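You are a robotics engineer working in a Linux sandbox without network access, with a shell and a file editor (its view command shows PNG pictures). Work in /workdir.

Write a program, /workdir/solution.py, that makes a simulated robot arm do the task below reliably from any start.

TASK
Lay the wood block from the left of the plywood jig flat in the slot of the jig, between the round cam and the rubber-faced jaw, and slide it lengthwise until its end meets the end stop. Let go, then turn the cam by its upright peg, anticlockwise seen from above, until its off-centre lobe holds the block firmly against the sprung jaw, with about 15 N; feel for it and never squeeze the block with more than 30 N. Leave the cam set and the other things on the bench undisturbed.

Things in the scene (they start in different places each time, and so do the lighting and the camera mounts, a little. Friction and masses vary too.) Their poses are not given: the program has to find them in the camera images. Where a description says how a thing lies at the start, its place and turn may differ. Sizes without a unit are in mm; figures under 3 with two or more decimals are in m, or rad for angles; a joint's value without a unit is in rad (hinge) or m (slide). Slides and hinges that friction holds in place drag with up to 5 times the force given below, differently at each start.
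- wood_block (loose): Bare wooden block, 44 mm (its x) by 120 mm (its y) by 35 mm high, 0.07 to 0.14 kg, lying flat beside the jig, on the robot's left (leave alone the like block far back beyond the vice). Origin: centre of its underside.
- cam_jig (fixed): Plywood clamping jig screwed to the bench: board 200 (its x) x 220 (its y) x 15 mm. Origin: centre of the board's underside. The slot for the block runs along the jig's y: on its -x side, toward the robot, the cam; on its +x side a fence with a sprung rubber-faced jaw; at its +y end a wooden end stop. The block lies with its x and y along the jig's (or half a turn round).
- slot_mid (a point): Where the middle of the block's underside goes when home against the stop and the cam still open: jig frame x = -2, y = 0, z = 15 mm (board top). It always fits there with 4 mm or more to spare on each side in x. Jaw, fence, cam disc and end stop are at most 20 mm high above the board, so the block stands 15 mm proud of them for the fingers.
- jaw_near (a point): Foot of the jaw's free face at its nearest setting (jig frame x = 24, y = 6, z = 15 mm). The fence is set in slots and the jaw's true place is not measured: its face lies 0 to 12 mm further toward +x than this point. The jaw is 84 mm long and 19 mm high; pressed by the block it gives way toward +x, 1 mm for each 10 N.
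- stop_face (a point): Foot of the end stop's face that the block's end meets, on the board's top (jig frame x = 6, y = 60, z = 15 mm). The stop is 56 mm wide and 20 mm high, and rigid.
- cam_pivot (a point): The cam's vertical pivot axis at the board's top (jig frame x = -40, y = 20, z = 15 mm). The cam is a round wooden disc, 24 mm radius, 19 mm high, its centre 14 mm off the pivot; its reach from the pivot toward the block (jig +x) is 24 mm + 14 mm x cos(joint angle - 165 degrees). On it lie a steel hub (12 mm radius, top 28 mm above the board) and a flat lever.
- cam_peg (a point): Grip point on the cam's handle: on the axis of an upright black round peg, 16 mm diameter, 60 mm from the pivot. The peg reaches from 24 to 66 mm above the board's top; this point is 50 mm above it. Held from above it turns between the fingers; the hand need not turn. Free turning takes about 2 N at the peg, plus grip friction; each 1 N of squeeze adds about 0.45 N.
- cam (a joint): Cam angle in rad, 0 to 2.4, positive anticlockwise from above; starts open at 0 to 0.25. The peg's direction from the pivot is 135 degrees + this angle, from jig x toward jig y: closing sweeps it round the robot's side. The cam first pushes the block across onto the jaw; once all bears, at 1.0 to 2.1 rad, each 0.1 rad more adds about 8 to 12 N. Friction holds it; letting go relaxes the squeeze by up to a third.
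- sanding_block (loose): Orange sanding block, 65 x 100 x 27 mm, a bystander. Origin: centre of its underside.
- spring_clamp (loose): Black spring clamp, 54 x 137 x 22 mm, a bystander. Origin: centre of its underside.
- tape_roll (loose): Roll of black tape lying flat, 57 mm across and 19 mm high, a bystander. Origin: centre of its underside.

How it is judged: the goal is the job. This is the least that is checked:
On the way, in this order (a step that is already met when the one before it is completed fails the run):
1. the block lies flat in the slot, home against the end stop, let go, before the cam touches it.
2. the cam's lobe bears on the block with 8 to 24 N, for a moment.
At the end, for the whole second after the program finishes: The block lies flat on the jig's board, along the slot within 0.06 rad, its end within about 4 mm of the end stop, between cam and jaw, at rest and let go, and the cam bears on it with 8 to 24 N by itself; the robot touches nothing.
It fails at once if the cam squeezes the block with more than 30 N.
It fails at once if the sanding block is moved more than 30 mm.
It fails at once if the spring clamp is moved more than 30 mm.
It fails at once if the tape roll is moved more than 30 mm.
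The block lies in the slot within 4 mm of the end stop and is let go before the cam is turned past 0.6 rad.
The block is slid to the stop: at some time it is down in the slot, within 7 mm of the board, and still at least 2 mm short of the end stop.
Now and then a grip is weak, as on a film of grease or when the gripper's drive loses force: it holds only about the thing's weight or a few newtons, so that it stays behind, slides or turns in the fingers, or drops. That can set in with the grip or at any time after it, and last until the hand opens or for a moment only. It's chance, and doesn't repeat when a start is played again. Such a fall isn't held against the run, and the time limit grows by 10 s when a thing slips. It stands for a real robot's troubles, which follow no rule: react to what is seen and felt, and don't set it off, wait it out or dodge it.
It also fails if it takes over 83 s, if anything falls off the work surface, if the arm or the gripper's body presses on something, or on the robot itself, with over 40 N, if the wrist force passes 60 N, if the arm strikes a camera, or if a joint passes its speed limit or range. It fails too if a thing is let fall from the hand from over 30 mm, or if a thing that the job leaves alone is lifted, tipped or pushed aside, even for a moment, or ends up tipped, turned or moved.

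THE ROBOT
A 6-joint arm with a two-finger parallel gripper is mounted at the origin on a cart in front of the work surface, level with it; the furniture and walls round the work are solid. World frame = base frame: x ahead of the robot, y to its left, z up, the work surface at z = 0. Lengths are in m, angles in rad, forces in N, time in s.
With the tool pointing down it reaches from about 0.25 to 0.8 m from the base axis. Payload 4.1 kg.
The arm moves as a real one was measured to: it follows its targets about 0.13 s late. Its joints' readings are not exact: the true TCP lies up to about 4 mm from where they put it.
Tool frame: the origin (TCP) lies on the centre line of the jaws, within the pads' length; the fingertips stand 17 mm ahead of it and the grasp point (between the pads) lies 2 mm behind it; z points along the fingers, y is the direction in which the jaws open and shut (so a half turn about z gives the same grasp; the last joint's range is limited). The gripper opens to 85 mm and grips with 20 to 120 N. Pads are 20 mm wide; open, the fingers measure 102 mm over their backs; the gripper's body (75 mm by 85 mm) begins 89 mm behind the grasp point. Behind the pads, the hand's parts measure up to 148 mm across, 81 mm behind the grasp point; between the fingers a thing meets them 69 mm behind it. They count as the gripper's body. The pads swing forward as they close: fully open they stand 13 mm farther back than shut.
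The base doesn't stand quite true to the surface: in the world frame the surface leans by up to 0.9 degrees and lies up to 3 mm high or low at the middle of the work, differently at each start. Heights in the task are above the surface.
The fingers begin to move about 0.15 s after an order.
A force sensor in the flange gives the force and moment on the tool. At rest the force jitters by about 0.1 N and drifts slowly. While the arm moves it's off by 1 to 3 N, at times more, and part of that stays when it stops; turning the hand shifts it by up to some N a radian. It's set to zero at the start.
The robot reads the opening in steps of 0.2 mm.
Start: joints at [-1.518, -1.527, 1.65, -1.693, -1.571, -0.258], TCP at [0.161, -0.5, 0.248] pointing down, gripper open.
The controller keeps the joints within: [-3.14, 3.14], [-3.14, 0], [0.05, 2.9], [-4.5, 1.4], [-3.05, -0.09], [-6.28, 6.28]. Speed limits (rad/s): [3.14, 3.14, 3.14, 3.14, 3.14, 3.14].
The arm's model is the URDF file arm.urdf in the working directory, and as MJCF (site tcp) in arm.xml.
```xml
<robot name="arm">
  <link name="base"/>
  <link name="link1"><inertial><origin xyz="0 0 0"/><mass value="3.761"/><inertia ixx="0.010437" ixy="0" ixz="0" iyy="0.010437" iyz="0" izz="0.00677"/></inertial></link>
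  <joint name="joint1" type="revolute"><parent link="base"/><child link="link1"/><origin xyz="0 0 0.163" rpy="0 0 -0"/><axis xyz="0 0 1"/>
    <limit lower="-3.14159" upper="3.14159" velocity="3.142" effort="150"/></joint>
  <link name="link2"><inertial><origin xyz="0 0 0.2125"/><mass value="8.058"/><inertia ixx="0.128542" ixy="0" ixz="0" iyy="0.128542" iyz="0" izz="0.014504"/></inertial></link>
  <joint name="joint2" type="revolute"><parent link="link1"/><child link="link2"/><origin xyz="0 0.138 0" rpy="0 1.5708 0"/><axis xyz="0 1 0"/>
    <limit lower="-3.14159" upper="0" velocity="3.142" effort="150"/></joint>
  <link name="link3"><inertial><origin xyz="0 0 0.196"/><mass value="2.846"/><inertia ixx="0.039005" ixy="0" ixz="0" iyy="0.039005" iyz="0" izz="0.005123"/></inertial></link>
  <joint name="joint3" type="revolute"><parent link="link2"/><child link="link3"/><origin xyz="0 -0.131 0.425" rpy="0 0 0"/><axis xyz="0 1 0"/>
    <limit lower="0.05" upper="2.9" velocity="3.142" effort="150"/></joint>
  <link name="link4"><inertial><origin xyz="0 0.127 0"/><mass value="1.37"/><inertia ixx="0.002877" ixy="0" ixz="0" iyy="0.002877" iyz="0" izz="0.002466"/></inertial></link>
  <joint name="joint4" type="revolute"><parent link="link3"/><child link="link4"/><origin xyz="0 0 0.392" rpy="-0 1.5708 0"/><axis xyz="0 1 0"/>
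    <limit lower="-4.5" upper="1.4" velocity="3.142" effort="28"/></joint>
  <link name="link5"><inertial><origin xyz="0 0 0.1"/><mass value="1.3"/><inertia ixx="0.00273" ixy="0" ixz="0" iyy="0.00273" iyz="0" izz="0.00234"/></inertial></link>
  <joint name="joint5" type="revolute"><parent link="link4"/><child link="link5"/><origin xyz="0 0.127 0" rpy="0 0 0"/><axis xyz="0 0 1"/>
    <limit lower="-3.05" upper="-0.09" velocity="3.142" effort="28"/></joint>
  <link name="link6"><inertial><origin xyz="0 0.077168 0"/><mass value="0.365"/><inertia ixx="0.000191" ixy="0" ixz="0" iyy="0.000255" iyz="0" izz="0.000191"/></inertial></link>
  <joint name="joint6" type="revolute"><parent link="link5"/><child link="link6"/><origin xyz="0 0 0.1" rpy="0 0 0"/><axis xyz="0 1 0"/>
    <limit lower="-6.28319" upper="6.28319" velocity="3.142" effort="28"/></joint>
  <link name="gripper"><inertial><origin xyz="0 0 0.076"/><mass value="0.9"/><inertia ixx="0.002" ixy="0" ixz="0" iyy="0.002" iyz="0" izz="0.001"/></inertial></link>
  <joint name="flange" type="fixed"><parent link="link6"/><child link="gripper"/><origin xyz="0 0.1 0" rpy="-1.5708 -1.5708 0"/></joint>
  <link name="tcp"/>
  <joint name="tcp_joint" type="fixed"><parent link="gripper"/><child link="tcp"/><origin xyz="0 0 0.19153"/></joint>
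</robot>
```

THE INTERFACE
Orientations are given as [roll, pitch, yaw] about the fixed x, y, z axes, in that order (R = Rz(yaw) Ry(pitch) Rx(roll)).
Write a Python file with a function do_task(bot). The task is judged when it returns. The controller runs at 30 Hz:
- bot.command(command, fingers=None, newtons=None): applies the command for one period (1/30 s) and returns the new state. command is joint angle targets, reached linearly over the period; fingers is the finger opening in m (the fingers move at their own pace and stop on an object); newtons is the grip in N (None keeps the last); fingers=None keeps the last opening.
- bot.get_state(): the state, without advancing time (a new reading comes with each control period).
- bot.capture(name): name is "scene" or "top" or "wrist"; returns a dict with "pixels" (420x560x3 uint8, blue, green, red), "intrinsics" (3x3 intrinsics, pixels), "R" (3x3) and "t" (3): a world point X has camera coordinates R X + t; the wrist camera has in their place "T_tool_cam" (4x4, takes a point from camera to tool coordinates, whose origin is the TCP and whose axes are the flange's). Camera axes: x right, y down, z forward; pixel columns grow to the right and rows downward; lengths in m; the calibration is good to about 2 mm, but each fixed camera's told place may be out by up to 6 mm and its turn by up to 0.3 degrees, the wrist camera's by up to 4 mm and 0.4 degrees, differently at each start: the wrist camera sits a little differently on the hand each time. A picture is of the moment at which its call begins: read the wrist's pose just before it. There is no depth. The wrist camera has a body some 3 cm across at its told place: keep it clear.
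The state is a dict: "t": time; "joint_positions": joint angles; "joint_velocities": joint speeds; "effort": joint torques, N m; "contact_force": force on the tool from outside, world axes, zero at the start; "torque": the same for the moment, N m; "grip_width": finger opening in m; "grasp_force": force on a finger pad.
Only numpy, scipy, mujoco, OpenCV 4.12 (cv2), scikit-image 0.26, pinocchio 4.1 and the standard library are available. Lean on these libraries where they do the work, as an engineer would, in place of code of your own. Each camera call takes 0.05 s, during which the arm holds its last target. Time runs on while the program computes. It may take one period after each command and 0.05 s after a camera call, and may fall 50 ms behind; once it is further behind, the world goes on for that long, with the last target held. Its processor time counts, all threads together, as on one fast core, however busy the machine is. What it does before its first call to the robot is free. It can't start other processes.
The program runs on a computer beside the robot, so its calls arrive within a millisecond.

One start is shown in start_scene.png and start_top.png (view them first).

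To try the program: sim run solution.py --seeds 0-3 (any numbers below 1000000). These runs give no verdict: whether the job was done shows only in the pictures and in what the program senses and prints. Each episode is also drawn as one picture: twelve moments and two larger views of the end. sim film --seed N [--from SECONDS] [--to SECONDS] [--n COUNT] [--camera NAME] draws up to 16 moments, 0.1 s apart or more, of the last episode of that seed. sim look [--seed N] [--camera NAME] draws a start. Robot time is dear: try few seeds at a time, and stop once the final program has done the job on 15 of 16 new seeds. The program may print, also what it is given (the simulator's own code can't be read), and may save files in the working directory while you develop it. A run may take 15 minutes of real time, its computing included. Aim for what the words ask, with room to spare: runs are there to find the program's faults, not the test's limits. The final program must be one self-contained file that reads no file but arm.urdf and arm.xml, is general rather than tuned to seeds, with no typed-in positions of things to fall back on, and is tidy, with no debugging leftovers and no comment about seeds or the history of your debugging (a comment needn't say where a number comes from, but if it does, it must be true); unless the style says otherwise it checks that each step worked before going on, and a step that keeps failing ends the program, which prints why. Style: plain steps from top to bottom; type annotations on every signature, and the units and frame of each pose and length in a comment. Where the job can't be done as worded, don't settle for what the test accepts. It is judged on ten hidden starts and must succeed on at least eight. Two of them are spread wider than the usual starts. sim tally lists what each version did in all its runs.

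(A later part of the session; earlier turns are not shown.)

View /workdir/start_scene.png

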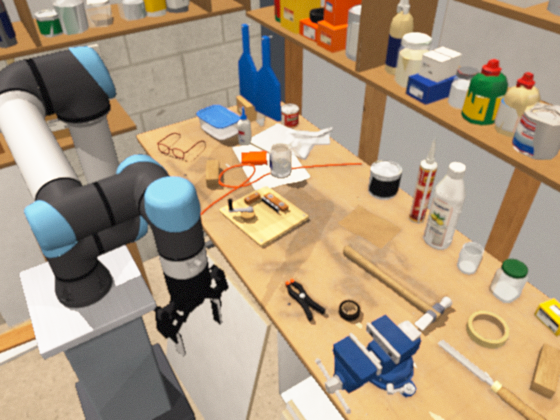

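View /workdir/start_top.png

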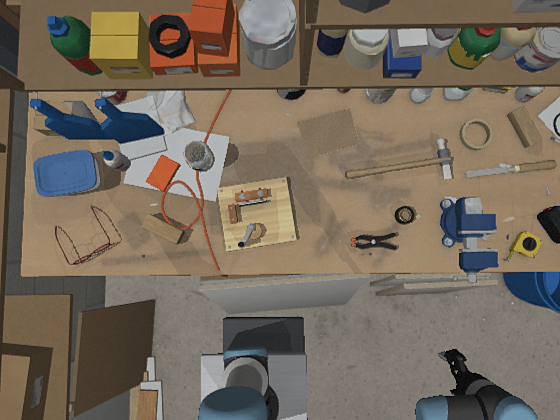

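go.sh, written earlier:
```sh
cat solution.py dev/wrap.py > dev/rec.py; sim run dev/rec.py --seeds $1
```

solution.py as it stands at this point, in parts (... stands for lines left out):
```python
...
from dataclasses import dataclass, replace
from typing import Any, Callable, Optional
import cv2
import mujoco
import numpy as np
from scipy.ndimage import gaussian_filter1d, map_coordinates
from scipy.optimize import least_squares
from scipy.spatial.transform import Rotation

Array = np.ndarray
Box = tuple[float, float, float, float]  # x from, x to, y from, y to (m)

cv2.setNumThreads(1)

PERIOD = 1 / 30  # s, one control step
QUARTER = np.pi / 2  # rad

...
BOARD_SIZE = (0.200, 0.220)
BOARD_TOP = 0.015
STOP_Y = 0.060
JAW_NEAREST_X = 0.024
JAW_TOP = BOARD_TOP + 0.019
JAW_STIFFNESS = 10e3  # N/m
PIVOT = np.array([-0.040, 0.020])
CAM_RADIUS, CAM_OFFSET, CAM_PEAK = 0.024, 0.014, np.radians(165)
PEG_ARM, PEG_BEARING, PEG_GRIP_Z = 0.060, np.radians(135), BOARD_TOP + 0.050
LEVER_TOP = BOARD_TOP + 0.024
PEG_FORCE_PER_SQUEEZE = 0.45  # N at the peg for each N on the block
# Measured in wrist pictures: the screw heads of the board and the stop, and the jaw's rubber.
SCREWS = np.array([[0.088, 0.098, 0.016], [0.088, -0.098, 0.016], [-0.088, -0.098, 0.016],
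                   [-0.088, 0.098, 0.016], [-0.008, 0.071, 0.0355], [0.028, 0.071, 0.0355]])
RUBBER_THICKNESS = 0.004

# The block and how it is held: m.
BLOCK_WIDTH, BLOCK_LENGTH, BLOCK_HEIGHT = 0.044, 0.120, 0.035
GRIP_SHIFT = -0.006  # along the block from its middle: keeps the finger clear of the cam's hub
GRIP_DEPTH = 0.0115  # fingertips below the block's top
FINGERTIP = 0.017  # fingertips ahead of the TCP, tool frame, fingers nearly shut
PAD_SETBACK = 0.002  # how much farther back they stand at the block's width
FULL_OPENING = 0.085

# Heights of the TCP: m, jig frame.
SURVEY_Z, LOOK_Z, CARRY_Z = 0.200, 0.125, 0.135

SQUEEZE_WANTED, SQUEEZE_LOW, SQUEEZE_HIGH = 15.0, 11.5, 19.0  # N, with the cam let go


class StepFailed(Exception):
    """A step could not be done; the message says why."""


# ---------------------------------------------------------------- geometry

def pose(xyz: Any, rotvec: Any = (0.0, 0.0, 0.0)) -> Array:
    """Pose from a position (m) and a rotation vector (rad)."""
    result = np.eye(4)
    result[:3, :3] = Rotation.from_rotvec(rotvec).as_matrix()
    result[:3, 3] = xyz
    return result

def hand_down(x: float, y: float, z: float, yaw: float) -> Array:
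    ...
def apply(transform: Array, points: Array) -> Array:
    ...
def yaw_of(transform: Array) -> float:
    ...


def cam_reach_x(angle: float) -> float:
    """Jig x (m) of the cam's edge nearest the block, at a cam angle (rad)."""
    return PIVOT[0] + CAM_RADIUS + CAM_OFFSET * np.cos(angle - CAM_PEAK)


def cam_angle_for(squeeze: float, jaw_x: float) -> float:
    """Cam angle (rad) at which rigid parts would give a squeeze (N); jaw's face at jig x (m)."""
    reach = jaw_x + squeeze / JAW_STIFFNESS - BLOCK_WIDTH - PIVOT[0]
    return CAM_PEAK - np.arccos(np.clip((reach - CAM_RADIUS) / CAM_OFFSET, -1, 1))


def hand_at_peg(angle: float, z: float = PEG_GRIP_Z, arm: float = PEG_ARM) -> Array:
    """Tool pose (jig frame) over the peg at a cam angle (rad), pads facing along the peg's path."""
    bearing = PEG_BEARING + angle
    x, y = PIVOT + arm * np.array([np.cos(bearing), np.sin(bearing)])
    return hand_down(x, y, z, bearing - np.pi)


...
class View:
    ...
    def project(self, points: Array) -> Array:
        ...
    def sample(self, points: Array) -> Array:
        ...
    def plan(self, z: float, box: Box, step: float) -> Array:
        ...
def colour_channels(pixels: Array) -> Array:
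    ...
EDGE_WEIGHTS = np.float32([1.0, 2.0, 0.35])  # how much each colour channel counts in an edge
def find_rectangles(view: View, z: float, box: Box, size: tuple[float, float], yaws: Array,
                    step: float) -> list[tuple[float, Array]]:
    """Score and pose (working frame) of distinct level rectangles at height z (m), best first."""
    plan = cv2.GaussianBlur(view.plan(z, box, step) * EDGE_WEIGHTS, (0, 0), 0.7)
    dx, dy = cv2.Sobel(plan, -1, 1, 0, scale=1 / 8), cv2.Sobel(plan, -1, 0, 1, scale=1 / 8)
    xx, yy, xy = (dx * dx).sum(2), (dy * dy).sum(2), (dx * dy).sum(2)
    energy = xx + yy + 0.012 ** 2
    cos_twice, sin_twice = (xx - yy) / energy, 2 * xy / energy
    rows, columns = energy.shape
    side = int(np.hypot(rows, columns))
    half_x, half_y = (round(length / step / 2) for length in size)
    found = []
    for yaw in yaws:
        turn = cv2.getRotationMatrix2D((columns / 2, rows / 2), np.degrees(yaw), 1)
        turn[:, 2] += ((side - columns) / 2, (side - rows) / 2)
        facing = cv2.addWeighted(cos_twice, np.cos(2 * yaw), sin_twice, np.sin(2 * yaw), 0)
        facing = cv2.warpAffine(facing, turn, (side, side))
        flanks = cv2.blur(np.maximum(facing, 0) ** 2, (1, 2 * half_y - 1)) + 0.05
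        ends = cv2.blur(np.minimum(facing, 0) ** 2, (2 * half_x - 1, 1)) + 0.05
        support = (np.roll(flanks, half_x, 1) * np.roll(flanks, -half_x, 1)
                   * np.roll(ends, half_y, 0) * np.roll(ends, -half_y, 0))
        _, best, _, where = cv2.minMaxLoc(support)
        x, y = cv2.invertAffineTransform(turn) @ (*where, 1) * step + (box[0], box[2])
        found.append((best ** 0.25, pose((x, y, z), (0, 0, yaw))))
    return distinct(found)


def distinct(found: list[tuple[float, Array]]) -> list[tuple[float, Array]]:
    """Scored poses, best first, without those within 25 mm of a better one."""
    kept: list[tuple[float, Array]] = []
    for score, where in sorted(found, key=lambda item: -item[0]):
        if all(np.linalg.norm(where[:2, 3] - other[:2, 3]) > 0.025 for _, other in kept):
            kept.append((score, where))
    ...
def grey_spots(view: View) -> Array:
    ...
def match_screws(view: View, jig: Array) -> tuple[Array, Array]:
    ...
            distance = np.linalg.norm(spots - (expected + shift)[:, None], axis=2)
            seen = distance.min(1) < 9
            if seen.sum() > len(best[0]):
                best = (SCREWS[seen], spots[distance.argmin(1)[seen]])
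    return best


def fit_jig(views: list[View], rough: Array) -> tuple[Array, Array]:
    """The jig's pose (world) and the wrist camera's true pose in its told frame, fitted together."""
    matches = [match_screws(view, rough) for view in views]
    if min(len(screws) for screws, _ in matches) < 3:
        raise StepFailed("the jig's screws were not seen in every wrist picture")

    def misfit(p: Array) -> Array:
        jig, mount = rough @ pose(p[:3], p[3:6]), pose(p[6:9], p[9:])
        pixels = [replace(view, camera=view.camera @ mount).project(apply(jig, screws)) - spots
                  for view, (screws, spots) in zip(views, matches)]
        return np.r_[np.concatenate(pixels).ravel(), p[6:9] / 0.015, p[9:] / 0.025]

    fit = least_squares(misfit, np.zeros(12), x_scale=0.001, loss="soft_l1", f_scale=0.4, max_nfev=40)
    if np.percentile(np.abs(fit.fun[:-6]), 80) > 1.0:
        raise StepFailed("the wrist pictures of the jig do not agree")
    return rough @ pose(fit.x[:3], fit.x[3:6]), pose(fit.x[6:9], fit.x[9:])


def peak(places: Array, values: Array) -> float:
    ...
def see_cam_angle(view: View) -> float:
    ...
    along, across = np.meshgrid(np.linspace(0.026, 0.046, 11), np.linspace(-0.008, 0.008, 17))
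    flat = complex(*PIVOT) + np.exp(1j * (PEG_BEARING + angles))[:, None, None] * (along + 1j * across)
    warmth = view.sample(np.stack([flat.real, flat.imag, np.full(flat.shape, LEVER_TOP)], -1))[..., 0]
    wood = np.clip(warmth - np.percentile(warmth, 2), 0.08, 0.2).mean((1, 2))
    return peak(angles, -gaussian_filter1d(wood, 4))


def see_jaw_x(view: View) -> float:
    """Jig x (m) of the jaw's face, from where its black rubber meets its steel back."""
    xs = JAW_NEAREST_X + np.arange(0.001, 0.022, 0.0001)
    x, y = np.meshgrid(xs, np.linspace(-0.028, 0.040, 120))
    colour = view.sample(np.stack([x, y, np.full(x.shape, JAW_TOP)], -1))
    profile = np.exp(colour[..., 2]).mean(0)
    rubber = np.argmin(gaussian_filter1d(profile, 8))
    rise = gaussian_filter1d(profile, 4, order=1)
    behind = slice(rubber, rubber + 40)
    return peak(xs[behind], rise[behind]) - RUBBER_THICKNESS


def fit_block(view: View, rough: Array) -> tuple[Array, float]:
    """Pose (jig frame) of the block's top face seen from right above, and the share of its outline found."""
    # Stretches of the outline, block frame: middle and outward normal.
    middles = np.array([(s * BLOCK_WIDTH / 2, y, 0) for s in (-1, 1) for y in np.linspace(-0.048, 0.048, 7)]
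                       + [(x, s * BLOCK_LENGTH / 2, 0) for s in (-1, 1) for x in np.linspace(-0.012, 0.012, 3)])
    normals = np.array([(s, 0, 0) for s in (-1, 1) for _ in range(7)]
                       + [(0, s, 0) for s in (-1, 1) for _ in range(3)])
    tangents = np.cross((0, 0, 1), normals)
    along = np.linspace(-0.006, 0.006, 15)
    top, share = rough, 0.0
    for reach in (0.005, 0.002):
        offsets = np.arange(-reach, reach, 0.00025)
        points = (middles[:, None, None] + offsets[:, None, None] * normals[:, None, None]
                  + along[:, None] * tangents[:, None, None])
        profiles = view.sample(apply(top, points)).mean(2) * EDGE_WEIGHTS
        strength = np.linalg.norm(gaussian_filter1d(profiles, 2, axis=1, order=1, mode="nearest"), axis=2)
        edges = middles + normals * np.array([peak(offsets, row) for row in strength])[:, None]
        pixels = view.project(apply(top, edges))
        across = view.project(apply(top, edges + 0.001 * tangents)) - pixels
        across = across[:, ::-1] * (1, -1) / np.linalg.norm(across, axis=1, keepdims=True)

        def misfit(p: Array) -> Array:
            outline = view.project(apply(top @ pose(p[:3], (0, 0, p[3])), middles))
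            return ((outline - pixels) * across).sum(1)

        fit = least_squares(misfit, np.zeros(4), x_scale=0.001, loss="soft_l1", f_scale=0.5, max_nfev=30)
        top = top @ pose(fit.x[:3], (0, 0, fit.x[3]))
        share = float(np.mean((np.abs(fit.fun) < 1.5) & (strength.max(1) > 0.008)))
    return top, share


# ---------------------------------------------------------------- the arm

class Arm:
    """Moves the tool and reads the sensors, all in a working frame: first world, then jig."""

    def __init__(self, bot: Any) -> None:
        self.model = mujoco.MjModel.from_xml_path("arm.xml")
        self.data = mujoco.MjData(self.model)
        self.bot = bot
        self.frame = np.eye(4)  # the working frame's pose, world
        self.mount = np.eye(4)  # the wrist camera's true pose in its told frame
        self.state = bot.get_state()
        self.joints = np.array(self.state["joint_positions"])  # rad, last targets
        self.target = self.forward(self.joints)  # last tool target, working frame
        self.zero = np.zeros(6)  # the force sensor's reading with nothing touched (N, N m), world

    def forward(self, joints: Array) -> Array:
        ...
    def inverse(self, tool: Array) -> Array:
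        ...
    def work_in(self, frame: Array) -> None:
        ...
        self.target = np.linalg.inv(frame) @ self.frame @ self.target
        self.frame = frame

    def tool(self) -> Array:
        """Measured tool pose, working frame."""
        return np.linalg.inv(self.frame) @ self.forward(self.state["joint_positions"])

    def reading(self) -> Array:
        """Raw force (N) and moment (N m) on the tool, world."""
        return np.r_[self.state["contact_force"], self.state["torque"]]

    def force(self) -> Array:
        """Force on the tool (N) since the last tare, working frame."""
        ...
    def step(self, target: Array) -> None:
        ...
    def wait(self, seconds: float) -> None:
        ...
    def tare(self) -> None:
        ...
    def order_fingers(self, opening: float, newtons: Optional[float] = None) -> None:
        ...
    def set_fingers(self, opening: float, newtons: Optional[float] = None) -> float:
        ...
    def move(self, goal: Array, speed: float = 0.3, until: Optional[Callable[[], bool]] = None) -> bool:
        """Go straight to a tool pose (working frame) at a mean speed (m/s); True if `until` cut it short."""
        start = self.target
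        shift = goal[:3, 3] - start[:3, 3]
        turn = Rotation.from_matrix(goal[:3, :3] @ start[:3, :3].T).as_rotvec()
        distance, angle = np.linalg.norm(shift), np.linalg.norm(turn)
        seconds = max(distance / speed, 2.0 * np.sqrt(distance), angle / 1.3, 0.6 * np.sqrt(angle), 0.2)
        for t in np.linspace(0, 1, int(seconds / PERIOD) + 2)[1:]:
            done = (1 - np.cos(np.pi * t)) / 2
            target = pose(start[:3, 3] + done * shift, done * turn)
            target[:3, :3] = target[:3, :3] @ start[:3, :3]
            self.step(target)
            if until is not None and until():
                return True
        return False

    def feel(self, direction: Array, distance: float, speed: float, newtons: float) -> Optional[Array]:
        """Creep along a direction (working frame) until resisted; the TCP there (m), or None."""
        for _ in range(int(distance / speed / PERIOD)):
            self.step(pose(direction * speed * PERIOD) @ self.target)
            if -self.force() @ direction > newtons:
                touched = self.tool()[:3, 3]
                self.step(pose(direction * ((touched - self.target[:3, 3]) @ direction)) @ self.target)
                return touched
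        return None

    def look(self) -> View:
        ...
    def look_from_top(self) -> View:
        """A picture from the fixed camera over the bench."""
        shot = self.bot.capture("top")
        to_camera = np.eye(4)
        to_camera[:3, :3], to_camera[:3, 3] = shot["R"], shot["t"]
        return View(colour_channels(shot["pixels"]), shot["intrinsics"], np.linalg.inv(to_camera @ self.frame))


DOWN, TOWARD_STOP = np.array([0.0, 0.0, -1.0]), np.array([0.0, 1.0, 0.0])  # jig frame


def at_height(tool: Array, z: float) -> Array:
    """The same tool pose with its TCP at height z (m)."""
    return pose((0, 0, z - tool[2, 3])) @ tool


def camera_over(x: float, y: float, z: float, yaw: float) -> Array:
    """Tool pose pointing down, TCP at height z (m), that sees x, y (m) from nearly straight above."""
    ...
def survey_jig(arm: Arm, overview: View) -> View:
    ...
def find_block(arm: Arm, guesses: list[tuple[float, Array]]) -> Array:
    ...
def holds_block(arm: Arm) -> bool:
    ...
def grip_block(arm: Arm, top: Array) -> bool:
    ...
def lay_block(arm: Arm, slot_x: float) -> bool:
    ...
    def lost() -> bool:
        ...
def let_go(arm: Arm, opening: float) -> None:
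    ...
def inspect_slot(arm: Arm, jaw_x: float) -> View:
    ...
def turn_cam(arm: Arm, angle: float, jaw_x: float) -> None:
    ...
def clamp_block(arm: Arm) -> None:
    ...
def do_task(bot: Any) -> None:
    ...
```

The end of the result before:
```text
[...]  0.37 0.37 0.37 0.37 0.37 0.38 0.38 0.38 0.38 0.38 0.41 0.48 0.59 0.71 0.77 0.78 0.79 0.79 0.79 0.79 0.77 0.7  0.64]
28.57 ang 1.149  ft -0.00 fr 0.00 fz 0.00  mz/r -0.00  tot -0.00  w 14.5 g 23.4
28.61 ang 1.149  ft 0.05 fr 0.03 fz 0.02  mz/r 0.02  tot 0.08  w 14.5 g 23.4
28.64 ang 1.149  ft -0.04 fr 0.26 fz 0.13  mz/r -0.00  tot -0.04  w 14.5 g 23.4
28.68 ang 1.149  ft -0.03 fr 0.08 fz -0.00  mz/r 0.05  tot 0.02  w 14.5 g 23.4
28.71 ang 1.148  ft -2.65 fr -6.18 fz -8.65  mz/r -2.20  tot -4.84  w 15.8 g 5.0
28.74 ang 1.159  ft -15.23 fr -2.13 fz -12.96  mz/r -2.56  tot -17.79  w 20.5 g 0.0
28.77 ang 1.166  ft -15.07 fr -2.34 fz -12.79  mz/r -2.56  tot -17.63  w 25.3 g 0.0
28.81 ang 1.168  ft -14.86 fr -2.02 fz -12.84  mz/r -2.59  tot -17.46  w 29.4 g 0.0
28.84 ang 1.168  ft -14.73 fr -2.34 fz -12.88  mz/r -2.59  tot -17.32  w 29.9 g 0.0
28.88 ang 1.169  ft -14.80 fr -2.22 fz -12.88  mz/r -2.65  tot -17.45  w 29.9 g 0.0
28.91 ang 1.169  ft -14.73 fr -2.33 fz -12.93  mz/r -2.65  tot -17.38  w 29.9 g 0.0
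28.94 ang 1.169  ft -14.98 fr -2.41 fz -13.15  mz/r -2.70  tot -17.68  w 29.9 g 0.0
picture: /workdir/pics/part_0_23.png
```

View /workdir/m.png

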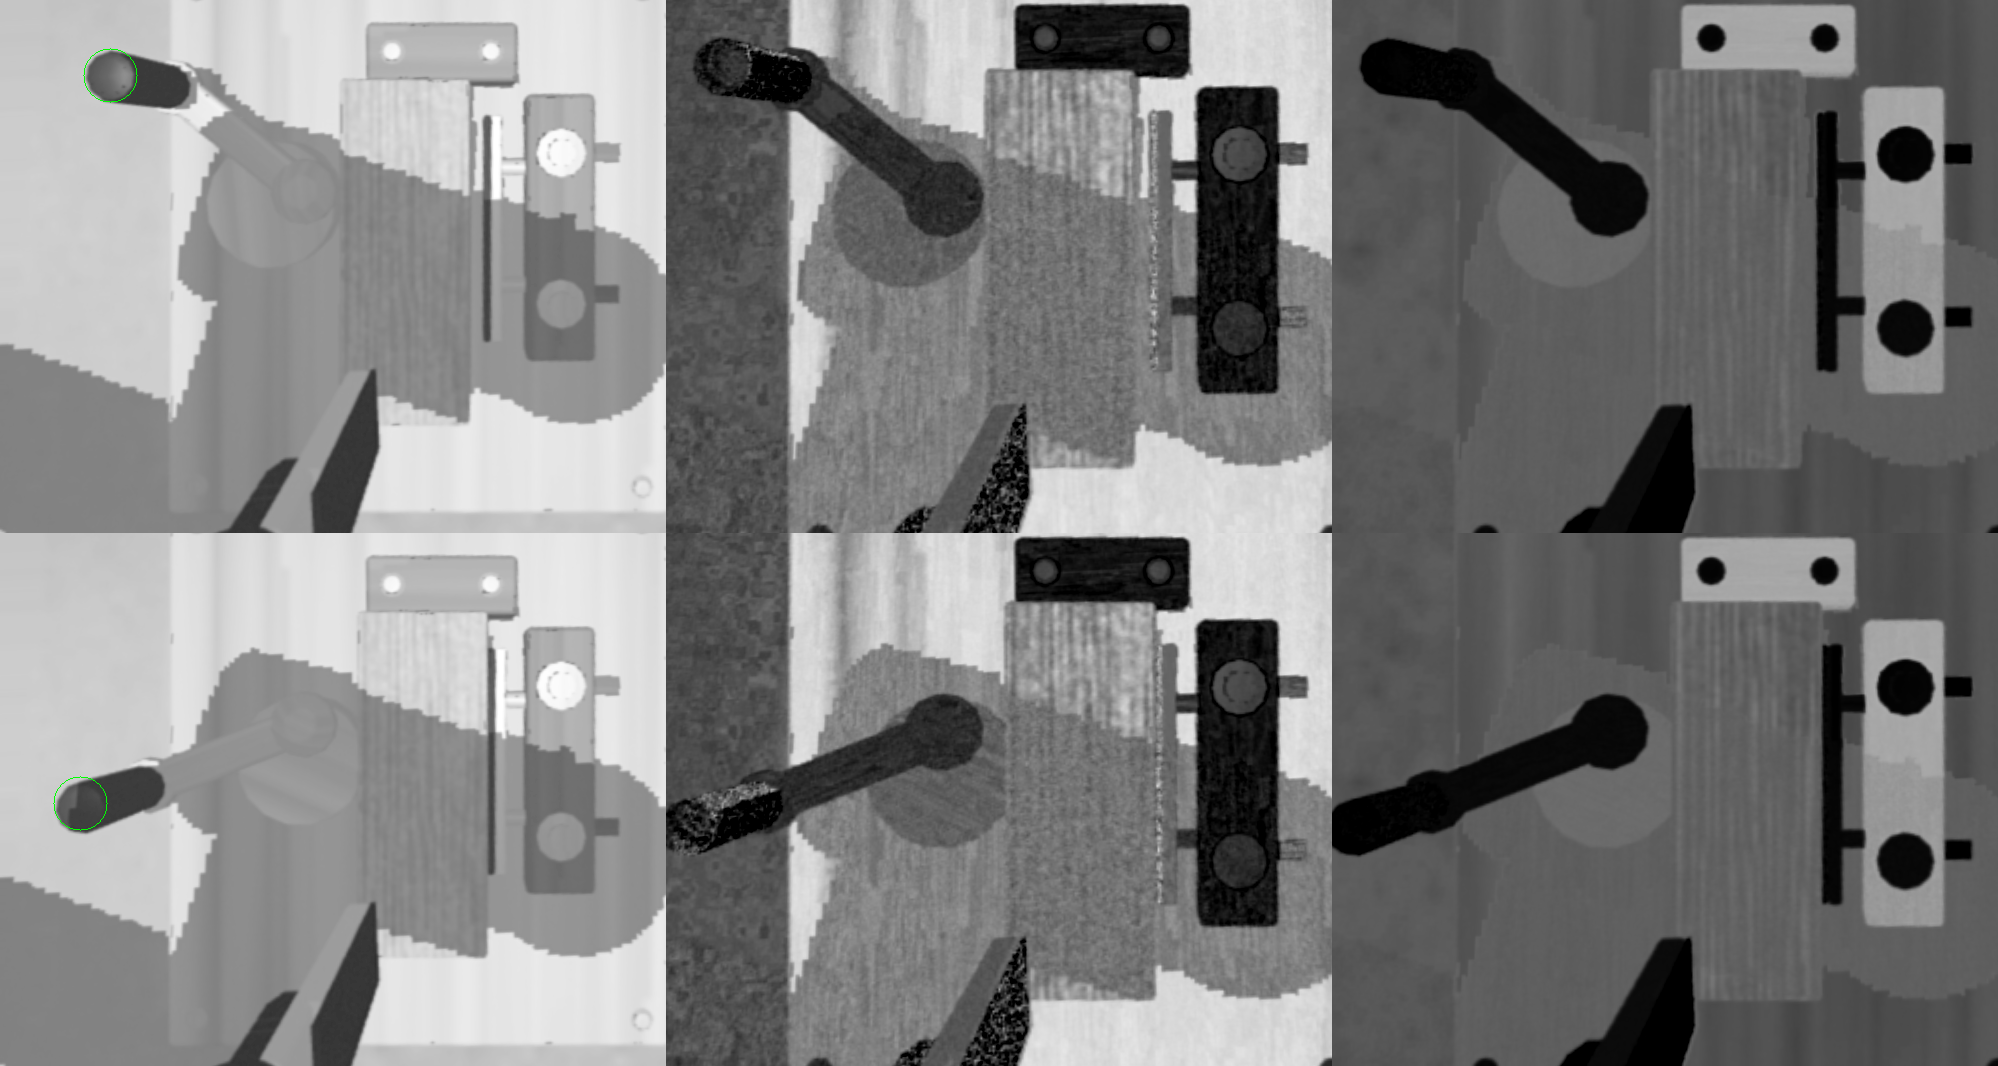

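```bash
cd /workdir; cat > dev/ed1.py <<'E'
s=open('solution.py').read()
def rep(a,b):
    global s
    assert s.count(a)==1,a
    s=s.replace(a,b)
def between(a,b,new):
    global s
    i=s.index(a);j=s.index(b,i) if b else len(s)
    s=s[:i]+new+s[j:]
rep("LEVER_TOP = BOARD_TOP + 0.024\n","")
rep("# Measured in wrist pictures: the screw heads of the board and the stop, and the jaw's rubber.","# Measured in wrist pictures: the screw heads of board and stop, the lever and the jaw.")
rep("RUBBER_THICKNESS = 0.004\n","LEVER_TOP = 0.040\nJAW_THICKNESS = 0.008\n")
between("# Heights of the TCP","class StepFailed",'''# Heights of the TCP: m, jig frame.
SEARCH_Z, SURVEY_Z, CARRY_Z, INSPECT_Z = 0.280, 0.200, 0.145, 0.115

# The squeeze on the block: N.
SQUEEZE_WANTED = 15.0
SQUEEZE_ACCEPTED = (11.0, 20.0)  # with the cam let go
SQUEEZE_WHILE_TURNING = 21.0  # letting go relaxes it by up to a third
JAW_SHARE = 0.8  # of the lobe's advance the jaw takes this much, the contacts' give the rest

DOWN, TOWARD_STOP = np.array([0.0, 0.0, -1.0]), np.array([0.0, 1.0, 0.0])  # jig frame


''')
between("def cam_angle_for","def hand_at_peg",'''def cam_angle_at(reach_x: float) -> float:
    """Cam angle (rad) at which its edge nearest the block stands at a jig x (m)."""
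    return CAM_PEAK - np.arccos(np.clip((reach_x - PIVOT[0] - CAM_RADIUS) / CAM_OFFSET, -1, 1))


''')
between("def hand_at_peg","# ------",'''def hand_at_peg(angle: float) -> Array:
    """Tool pose (jig frame) on the peg at a cam angle (rad), pads facing along the peg's path."""
    bearing = PEG_BEARING + angle
    x, y = PIVOT + PEG_ARM * np.array([np.cos(bearing), np.sin(bearing)])
    return hand_down(x, y, PEG_GRIP_Z, bearing - np.pi)


def at_height(tool: Array, z: float) -> Array:
    """The same tool pose with its TCP at height z (m)."""
    return pose((0, 0, z - tool[2, 3])) @ tool


def camera_over(x: float, y: float, z: float, yaw: float) -> Array:
    """Tool pose pointing down, TCP at height z (m), that sees x, y (m) from nearly straight above."""
    return hand_down(x, y, z, yaw) @ pose((-0.037, 0.012, 0))


''')
between("def see_jaw_x","def fit_block",'''def see_jaw(view: View) -> tuple[float, float]:
    """Jig x (m) of the jaw's face, and the gap (m) between the jaw's back and the fence."""
    xs = JAW_NEAREST_X + np.arange(0, 0.034, 0.0001)
    x, y = np.meshgrid(xs, np.linspace(-0.011, 0.023, 70))  # between the jaw's two guide rods
    warmth = view.sample(np.stack([x, y, np.full(x.shape, JAW_TOP)], -1))[..., 0].mean(0)
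    rise = gaussian_filter1d(warmth, 4, order=1, mode="nearest")
    grey = xs[np.argmin(gaussian_filter1d(warmth, 20, mode="nearest"))]
    behind = (xs > grey) & (xs < grey + 0.007)
    back = peak(xs[behind], rise[behind])
    beyond = (xs > back + 0.003) & (xs < back + 0.012)
    return back - JAW_THICKNESS, peak(xs[beyond], rise[beyond]) - back


''')
rep('''def fit_block(view: View, rough: Array) -> tuple[Array, float]:
    """Pose (jig frame) of the block's top face seen from right above, and the share of its outline found."""
''','''def fit_block(view: View, rough: Array) -> tuple[Array, float]:
    """Pose (jig frame) of the block's top seen from above, and the share of its outline found."""
''')
between("        def misfit(p: Array) -> Array:\n            outline","    return top, share",'''        def moved(p: Array) -> Array:
            return top @ pose(p[:3], (p[3], 0, p[4]))

        def misfit(p: Array) -> Array:
            outline = view.project(apply(moved(p), middles))
            return np.r_[((outline - pixels) * across).sum(1), moved(p)[2, 1] / 0.2]

        fit = least_squares(misfit, np.zeros(5), x_scale=0.001, loss="soft_l1", f_scale=0.5, max_nfev=30)
        top = moved(fit.x)
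        share = float(np.mean((np.abs(fit.fun[:-1]) < 1.5) & (strength.max(1) > 0.008)))
''')
rep('''    return top, share
''','''    return top, share


def see_block_near(view: View, guess: Array) -> Optional[Array]:
    """Pose (jig frame) of the block's top if it is seen close to a guess of it."""
    x, y, z = guess[:3, 3]
    nearby, yaws = (x - 0.1, x + 0.1, y - 0.1, y + 0.1), yaw_of(guess) + np.arange(-0.3, 0.31, 0.03)
    score, rough = find_rectangles(view, z, nearby, (BLOCK_WIDTH, BLOCK_LENGTH), yaws, 0.002)[0]
    top, share = fit_block(view, rough)
    print("DBG block", round(score, 2), share, top[:3, 3], "yaw %.3f pitch %.3f" % (yaw_of(top), top[2, 1]))
    return top if score > 0.4 and share >= 0.6 and 0.02 < top[2, 3] < 0.09 else None
''')
rep('''        self.zero = np.zeros(6)  # the force sensor's reading with nothing touched (N, N m), world
''','''        self.swing = np.zeros((2, 6))  # the sensor's offset per cosine and sine of the hand's yaw
        self.zero = np.zeros(6)  # its reading with nothing touched
''')
between("    def reading(","    def step(",'''    def heading(self) -> Array:
        """Cosine and sine of the hand's yaw, world."""
        return self.forward(self.state["joint_positions"])[:2, 0]

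    def reading(self) -> Array:
        """Force (N) and moment (N m) on the tool, world, less the offset that turns with the hand."""
        return np.r_[self.state["contact_force"], self.state["torque"]] - self.heading() @ self.swing

    def force(self) -> Array:
        """Force on the tool (N) since the last tare, working frame."""
        return (self.reading() - self.zero)[:3] @ self.frame[:3, :3]

    def moment(self) -> Array:
        """Moment on the tool (N m) since the last tare, working frame."""
        return (self.reading() - self.zero)[3:] @ self.frame[:3, :3]

''')
between("    def move(","        start = self.target",'''    def move(self, goal: Array, until: Optional[Callable[[], bool]] = None) -> bool:
        """Go straight to a tool pose (working frame); True if `until` cut the move short."""
''')
rep("max(distance / speed,","max(distance / 0.27,")
between("    def feel(","        for _ in range(int(dis",'''    def feel(self, direction: Array, distance: float, speed: float, newtons: float) -> Optional[Array]:
        """Creep (m, m/s) along a direction until resisted; the TCP there (m, working frame), or None."""
''')
rep("range(int(distance / speed / PERIOD))","range(round(distance / speed / PERIOD))")
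between("DOWN, TOWARD_STOP = np.array([0.0, 0.0, -1.0]), np.array([0.0, 1.0, 0.0])  # jig frame\n\n\ndef at_height",None,'''# ---------------------------------------------------------------- finding things

def survey_jig(arm: Arm, overview: View) -> View:
    """Find the jig, calibrate camera and force sensor over it and take it as the working frame.

    Returns a close view of the jig.
    """
    bench = (0.30, 0.90, -0.35, 0.35)  # m, world: the part ahead of the robot
    boards = find_rectangles(overview, BOARD_TOP, bench, BOARD_SIZE, np.arange(-0.8, 0.8, 0.025), 0.0025)
    arm.move(pose((0.05, 0.08, 0.05)) @ arm.target)
    for _, board in boards[:3]:
        rough = board @ pose((0, 0, -BOARD_TOP))
        views, headings, zeros = [], [], []
        for yaw in (-QUARTER, 0.0, QUARTER):
            arm.move(rough @ hand_down(0, 0, SURVEY_Z, yaw) @ pose((-0.035, 0, 0)))
            views.append(arm.look())
            arm.tare()
            headings.append(np.r_[arm.heading(), 1])
            zeros.append(arm.zero)
        fitted = fit_jig(views, rough)
        if fitted is not None:
            jig, arm.mount = fitted
            arm.swing = np.linalg.solve(headings, zeros)[:2]
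            arm.work_in(jig)
            return replace(views[-1], camera=np.linalg.inv(jig) @ views[-1].camera @ arm.mount)
        arm.move(rough @ hand_down(0, 0, SURVEY_Z, 0))
    raise StepFailed("the jig was not found")


def block_guesses(view: View, z: float, box: Box) -> list[Scored]:
    """Likely poses (jig frame) of the block's top at height z (m) within a box."""
    yaws = np.arange(-QUARTER, QUARTER, 0.05)
    return find_rectangles(view, z, box, (BLOCK_WIDTH, BLOCK_LENGTH), yaws, 0.002)


def search_below(arm: Arm) -> list[Scored]:
    """Likely poses (jig frame) of the top of a block that was left somewhere under the hand."""
    x, y = arm.target[:2, 3]
    guesses = []
    for yaw in (0.0, QUARTER):
        arm.move(camera_over(x, y, SEARCH_Z, yaw))
        view = arm.look()
        for z in (BLOCK_HEIGHT, BLOCK_HEIGHT + 0.025):  # on the bench, on the jig
            guesses += block_guesses(view, z, (x - 0.2, x + 0.2, y - 0.2, y + 0.2))
    return distinct(guesses)


def find_block(arm: Arm, guesses: list[Scored]) -> Array:
    """Look at the guesses in turn, from right above; returns the pose (jig frame) of the block's top."""
    for _, guess in guesses[:4]:
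        for _ in range(3):
            if abs(yaw_of(guess)) > 1.1 * QUARTER:
                guess = guess @ pose((0, 0, 0), (0, 0, np.pi))
            arm.move(camera_over(*guess[:2, 3], CARRY_Z, yaw_of(guess) + QUARTER))
            top = see_block_near(arm.look(), guess)
            if top is None:
                break
            if np.linalg.norm(top[:2, 3] - guess[:2, 3]) < 0.015:
                return top
            guess = top
    raise StepFailed("the wood block was not found")


def inspect_slot(arm: Arm, jaw_x: float) -> View:
    """A picture of the slot from right above the jaw's face (jig x, m)."""
    arm.move(camera_over(jaw_x + 0.002, 0.008, INSPECT_Z, QUARTER + 0.05))
    return arm.look()


def block_is_home(view: View) -> bool:
    """Whether the view shows the block flat on the board, along the slot and at the stop."""
    home = pose((0, STOP_Y - BLOCK_LENGTH / 2, BOARD_TOP + BLOCK_HEIGHT))
    top = see_block_near(view, home)
    if top is None:
        return False
    near = np.abs(top[:3, 3] - home[:3, 3]) < (0.020, 0.003, 0.006)
    return bool(near.all() and abs(yaw_of(top)) < 0.08)


# ---------------------------------------------------------------- the block

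def holds_block(arm: Arm) -> bool:
    """Whether the block still keeps the fingers apart."""
    return arm.state["grip_width"] > 0.028


def grip_block(arm: Arm, top: Array) -> bool:
    """Feel the height of the block's top (pose in the jig frame), then grip it just below that."""
    x, y, z = apply(top, np.array([0, GRIP_SHIFT, 0]))
    over = hand_down(x, y, z + FINGERTIP + 0.012, yaw_of(top) + QUARTER)
    arm.order_fingers(0.024, 30)
    arm.move(at_height(over, CARRY_Z - 0.02))
    arm.move(over)
    arm.tare()
    touched = arm.feel(DOWN, 0.035, 0.010, 3.0)
    if touched is None:
        return False
    print("DBG touch %.4f" % (touched[2] - FINGERTIP - z))
    arm.move(at_height(over, touched[2] + 0.002))
    arm.set_fingers(BLOCK_WIDTH + 0.016)
    arm.feel(DOWN, 0.002 + GRIP_DEPTH + PAD_SETBACK, 0.020, 6.0)
    print("DBG width", arm.set_fingers(0.0, 30), arm.state["t"])
    return holds_block(arm)


def lay_block(arm: Arm, slot_x: float) -> bool:
    """Carry the held block to the slot (jig x, m), set it down and slide it to the stop."""
    run_in = 0.010  # m short of the stop when set down
    seat_z = BOARD_TOP + BLOCK_HEIGHT - GRIP_DEPTH - PAD_SETBACK + FINGERTIP  # TCP, block on the board
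    seat = hand_down(slot_x, STOP_Y - BLOCK_LENGTH / 2 + GRIP_SHIFT - run_in, seat_z, QUARTER)
    for goal in (at_height(arm.target, CARRY_Z), at_height(seat, CARRY_Z)):
        if arm.move(goal, until=lambda: not holds_block(arm)):
            return False

    # A block that has slid or turned in the fingers lands early, so feel all the way down.
    arm.tare()
    touched = arm.feel(DOWN, CARRY_Z - seat_z - 0.007, 0.022, 12.0, until=lambda: not holds_block(arm))
    if touched is None and holds_block(arm):
        touched = arm.feel(DOWN, 0.016, 0.008, 5.0, until=lambda: not holds_block(arm))
    print("DBG seat", None if touched is None else round(touched[2] - seat_z, 4), arm.state["t"])
    if touched is None or touched[2] > seat_z + GRIP_DEPTH:
        return False
    arm.move(at_height(seat, touched[2] + 0.0007))

    arm.tare()
    touched = arm.feel(TOWARD_STOP, run_in + 0.006, 0.007, 4.0)
    print("DBG stop", None if touched is None else round(touched[1] - seat[1, 3] - run_in, 4))
    arm.wait(0.2)
    return True


def let_go(arm: Arm, opening: float) -> None:
    """Open the fingers to an opening (m), lift the hand straight up and open it fully."""
    arm.set_fingers(opening)
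    arm.move(at_height(arm.target, max(INSPECT_Z, arm.target[2, 3])))
    arm.order_fingers(FULL_OPENING)


def load_jig(arm: Arm, guesses: list[Scored], cam_angle: float, jaw_x: float) -> View:
    """Bring the block home, midway between cam (rad) and jaw (jig x, m); returns the view that shows it."""
    for _ in range(4):
        top = find_block(arm, guesses)
        laid = grip_block(arm, top) and lay_block(arm, (cam_reach_x(cam_angle) + jaw_x) / 2)
        let_go(arm, max(BLOCK_WIDTH, arm.state["grip_width"]) + 0.007)
        if laid:
            view = inspect_slot(arm, jaw_x)
            if block_is_home(view):
                return view
        print("The block is not home: looking for it again.")
        guesses = search_below(arm)
    raise StepFailed("the block could not be laid against the end stop")


# ---------------------------------------------------------------- the cam

def peg_angle(arm: Arm) -> float:
    """Cam angle (rad) that the measured TCP stands at."""
    x, y = arm.tool()[:2, 3] - PIVOT
    return float(np.arctan2(y, x) % (2 * np.pi) - PEG_BEARING)


def peg_force(arm: Arm) -> float:
    """The hand's anticlockwise moment about the pivot, as a force (N) at the peg."""
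    (x, y), force = arm.tool()[:2, 3] - PIVOT, arm.force()
    return float(-(x * force[1] - y * force[0] + arm.moment()[2]) / PEG_ARM)


def holds_peg(arm: Arm) -> bool:
    """Whether the fingers are firmly on the peg."""
    return 0.011 < arm.state["grip_width"] < 0.018 and arm.state["grasp_force"] > 8


def grip_peg(arm: Arm, angle: float) -> bool:
    """Grip the peg from above, the cam standing at an angle (rad)."""
    on_peg = hand_at_peg(angle)
    arm.order_fingers(0.036, 20)
    arm.move(at_height(on_peg, INSPECT_Z))
    arm.move(at_height(on_peg, PEG_GRIP_Z + 0.038))
    arm.tare()
    if arm.feel(DOWN, 0.038, 0.030, 6.0) is not None:
        return False
    arm.tare()
    arm.set_fingers(0.0, 20)
    return holds_peg(arm)


def swing_cam(arm: Arm, start: float, end: float) -> bool:
    """Turn the held cam freely from one angle to another (rad); False if it binds or the grip fails."""
    for t in np.linspace(0, 1, int((0.4 + abs(end - start) / 0.5) / PERIOD)):
        arm.step(hand_at_peg(start + (end - start) * (1 - np.cos(np.pi * t)) / 2))
        if abs(peg_force(arm)) > 20 or not holds_peg(arm):
            return False
    return True


def squeeze_block(arm: Arm, angle: float, bearing_angle: float, effort: float) -> None:
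    """Turn the held cam slowly on from an angle (rad) until the squeeze is felt.

    All should bear at about `bearing_angle` (rad); the cam's own drag is felt before that. The turn
    ends when the force at the peg, or the lobe's advance since it began to rise, means the squeeze
    wanted; `effort` scales both.
    """
    advance = effort * SQUEEZE_WANTED / JAW_STIFFNESS / JAW_SHARE  # m, of the lobe
    last_angle = cam_angle_at(cam_reach_x(bearing_angle) + advance + 0.0005)
    forces, drag, free_angle = [], 0.0, angle
    while holds_peg(arm) and peg_angle(arm) < last_angle and angle < last_angle + 0.05:
        angle += (0.10 if angle < bearing_angle - 0.05 else 0.06) * PERIOD
        arm.step(hand_at_peg(angle))
        forces.append(peg_force(arm))
        if peg_angle(arm) < bearing_angle - 0.06:
            drag = np.median(forces[-20:])
        squeeze = (np.mean(forces[-3:]) - drag) / PEG_FORCE_PER_SQUEEZE
        if squeeze < 2.0 or peg_angle(arm) < bearing_angle - 0.06:
            free_angle = peg_angle(arm)
        elif (squeeze > effort * SQUEEZE_WHILE_TURNING - 1.0
              or cam_reach_x(peg_angle(arm)) - cam_reach_x(free_angle) > advance - 0.0002):
            break
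    arm.wait(0.3)
    print("DBG turn knee %.3f free %.3f at %.3f last %.3f drag %.1f squeeze %.1f adv %.2f" % (bearing_angle, free_angle, peg_angle(arm), last_angle, drag, (peg_force(arm) - drag) / 0.45, 1e3 * (cam_reach_x(peg_angle(arm)) - cam_reach_x(free_angle))), arm.state["t"])


def set_cam(arm: Arm, view: View, seen_from_x: float) -> float:
    """Clamp the block shown in a view taken over a jig x (m); returns the squeeze (N) left by the cam."""
    jaw_x, free_gap = see_jaw(view)
    bearing_angle = cam_angle_at(jaw_x - BLOCK_WIDTH)
    effort = 1.0
    for _ in range(4):
        angle, slack_angle = see_cam_angle(view), bearing_angle - 0.22
        felt = grip_peg(arm, angle) and swing_cam(arm, angle, slack_angle)
        if felt:
            squeeze_block(arm, slack_angle, bearing_angle, effort)
            felt = holds_peg(arm)
        let_go(arm, 0.032)

        # The sprung jaw is a force gauge: read how far it has given way.
        view = inspect_slot(arm, seen_from_x)
        squeeze = (free_gap - see_jaw(view)[1]) * JAW_STIFFNESS
        print("DBG set jaw %.2f gap %.2f byface %.1f angle %.3f" % (jaw_x * 1e3, free_gap * 1e3, (see_jaw(view)[0] - jaw_x) * 1e4, see_cam_angle(view)))
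        if SQUEEZE_ACCEPTED[0] < squeeze < SQUEEZE_ACCEPTED[1]:
            if not block_is_home(view):
                raise StepFailed("the block moved off the end stop while it was clamped")
            return squeeze
        print(f"The jaw shows {squeeze:.1f} N: turning the cam again.")
        if felt:
            effort = float(np.clip(effort * SQUEEZE_WANTED / max(squeeze, 1.0), 0.6, 1.15))
    raise StepFailed(f"the cam could not be set: the jaw shows {squeeze:.1f} N")


# ---------------------------------------------------------------- the job

def do_task(bot: Any) -> None:
    """Do the job, or print why it was given up."""
    arm = Arm(bot)
    try:
        # 1. Find the jig; from here on all poses are in its frame.
        overview = arm.look_from_top()
        view = survey_jig(arm, overview)
        cam_angle, (jaw_x, _) = see_cam_angle(view), see_jaw(view)

        # 2. Pick out the block on the jig's left.
        overview = replace(overview, camera=np.linalg.inv(arm.frame) @ overview.camera)
        guesses = block_guesses(overview, BLOCK_HEIGHT, (-0.38, 0.38, BOARD_SIZE[1] / 2 - 0.02, 0.70))

        # 3. Lay it in the slot, slide it to the stop and let go.
        view = load_jig(arm, guesses, cam_angle, jaw_x)

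        # 4. Turn the cam until it holds the block.
        squeeze = set_cam(arm, view, jaw_x)
        print(f"Done: the block is at the stop and the jaw shows a squeeze of {squeeze:.1f} N.")
    except StepFailed as failure:
        print(f"Stopped: {failure}.")
''')
rep("Box = tuple","Scored = tuple[float, Array]  # how well a shape fits a picture (0 to 1), and its pose\nBox = tuple")
s=s.replace("list[tuple[float, Array]]","list[Scored]")
rep('''def fit_jig(views: list[View], rough: Array) -> tuple[Array, Array]:
    """The jig's pose (world) and the wrist camera's true pose in its told frame, fitted together."""''','''def fit_jig(views: list[View], rough: Array) -> Optional[tuple[Array, Array]]:
    """The jig's pose (world) and the wrist camera's true pose in its told frame; None if they don't fit."""''')
rep('''        raise StepFailed("the jig's screws were not seen in every wrist picture")''',"        return None")
rep('''        raise StepFailed("the wrist pictures of the jig do not agree")''',"        return None")
rep('''speed: float, newtons: float) -> Optional[Array]:
''','''speed: float, newtons: float,
             until: Optional[Callable[[], bool]] = None) -> Optional[Array]:
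''')
rep('''            if -self.force() @ direction > newtons:''','''            if until is not None and until():
                break
            if -self.force() @ direction > newtons:''')
open('solution.py','w').write(s)
E
python3 dev/ed1.py; python3 -c "
exec(open('dev/ld.py').read())
for n,I in((59287,(3,5,6)),(70953,(3,5))):
  o=load(n)
  for i in I: v=view(o,i);print(np.array(see_jaw(v))*1e3, block_is_home(v))
"; sh dev/go.sh 23,4,11,20
```

View /workdir/pics/part_0_23.png

```text
DBG block 0.53 0.35 [0.04 0.02 0.05] yaw -0.011 pitch 0.016
[23.84  7.47] False
DBG block 0.61 0.8 [ 0.   -0.    0.06] yaw -0.046 pitch 0.227
[24.05  8.22] False
DBG block 0.69 1.0 [ 0.   -0.    0.05] yaw 0.002 pitch -0.024
[25.52  6.72] True
DBG block 0.59 0.8 [ 0.06 -0.03  0.06] yaw 0.031 pitch 0.077
[30.84  6.95] False
DBG block 0.53 0.8 [ 0.07 -0.03  0.05] yaw 0.016 pitch 0.069
[30.68  8.42] False
seed 23: stopped at 47.43 s: the force at the wrist passed 60 N (47.43 s, 0.27 s of it while the program computed)
  peaks (forces smoothed over 0.04 s; joint_speed as a share of its limit): {'wrist_N': 60.73, 'joint_speed': 0.68}
  printed:
    DBG block 0.74 0.95 [-0.104   0.4185  0.0436] yaw 0.448 pitch 0.194
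    DBG touch -0.0102
    DBG width 0.04278 14.9667
    DBG seat -0.0015 22.6667
    DBG stop -0.0017
    DBG block 0.74 0.85 [ 0.0022 -0.002   0.0564] yaw 0.000 pitch 0.125
    The block is not home: looking for it again.
    DBG block 0.63 0.85 [0.0666 0.0208 0.0467] yaw -0.093 pitch -0.277
    DBG block 0.59 0.75 [0.0726 0.0177 0.0635] yaw 0.020 pitch 0.298
    The block is not home: looking for it again.
    DBG block 0.56 0.7 [0.0385 0.0828 0.0424] yaw -1.526 pitch 0.267
    DBG touch -0.0081
    data/b_70953.pk
seed 4: stopped at 8.28 s: the arm or the gripper's body pressed on something with over 40 N (arm wrist2 on shelf_right_c0) (8.28 s, 0.15 s of it while the program computed)
  peaks (forces smoothed over 0.04 s; joint_speed as a share of its limit): {'wrist_N': 25.62, 'joint_speed': 0.64}
  printed:
    data/b_17823.pk
seed 11: stopped at 8.24 s: the arm or the gripper's body pressed on something with over 40 N (arm wrist2 on shelf_right_c0) (8.24 s, 0.16 s of it while the program computed)
  peaks (forces smoothed over 0.04 s; joint_speed as a share of its limit): {'wrist_N': 21.64, 'joint_speed': 0.65}
  printed:
    data/b_52414.pk
seed 20: ran (39.57 s, 0.22 s of it while the program computed)
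  peaks (forces smoothed over 0.04 s; joint_speed as a share of its limit): {'wrist_N': 19.68, 'joint_speed': 0.66}
  printed:
    DBG block 0.8 1.0 [-0.1065  0.2945  0.0367] yaw -0.454 pitch 0.075
    DBG touch -0.0020
    DBG width 0.042966 13.7333
    DBG seat -0.0001 20.8
    DBG stop -0.0005
    DBG block 0.67 0.75 [-0.0002 -0.0011  0.0503] yaw -0.001 pitch 0.035
    DBG turn knee 1.322 free 1.302 at 1.410 last 1.493 drag 5.8 squeeze 23.4 adv 1.51 36.25
    DBG set jaw 28.18 gap 8.27 byface 14.6 angle 1.450
    DBG block 0.67 0.85 [ 0.0101 -0.0017  0.0594] yaw -0.019 pitch 0.174
    Stopped: the block moved off the end stop while it was clamped.
    data/b_4473.pk
seed 4 drawn, picture: /workdir/pics/film_10_4.png
seed 11 drawn, picture: /workdir/pics/film_10_11.png
seed 20 drawn, picture: /workdir/pics/film_10_20.png
seed 23 drawn, picture: /workdir/pics/film_10_23.png
4 run
```

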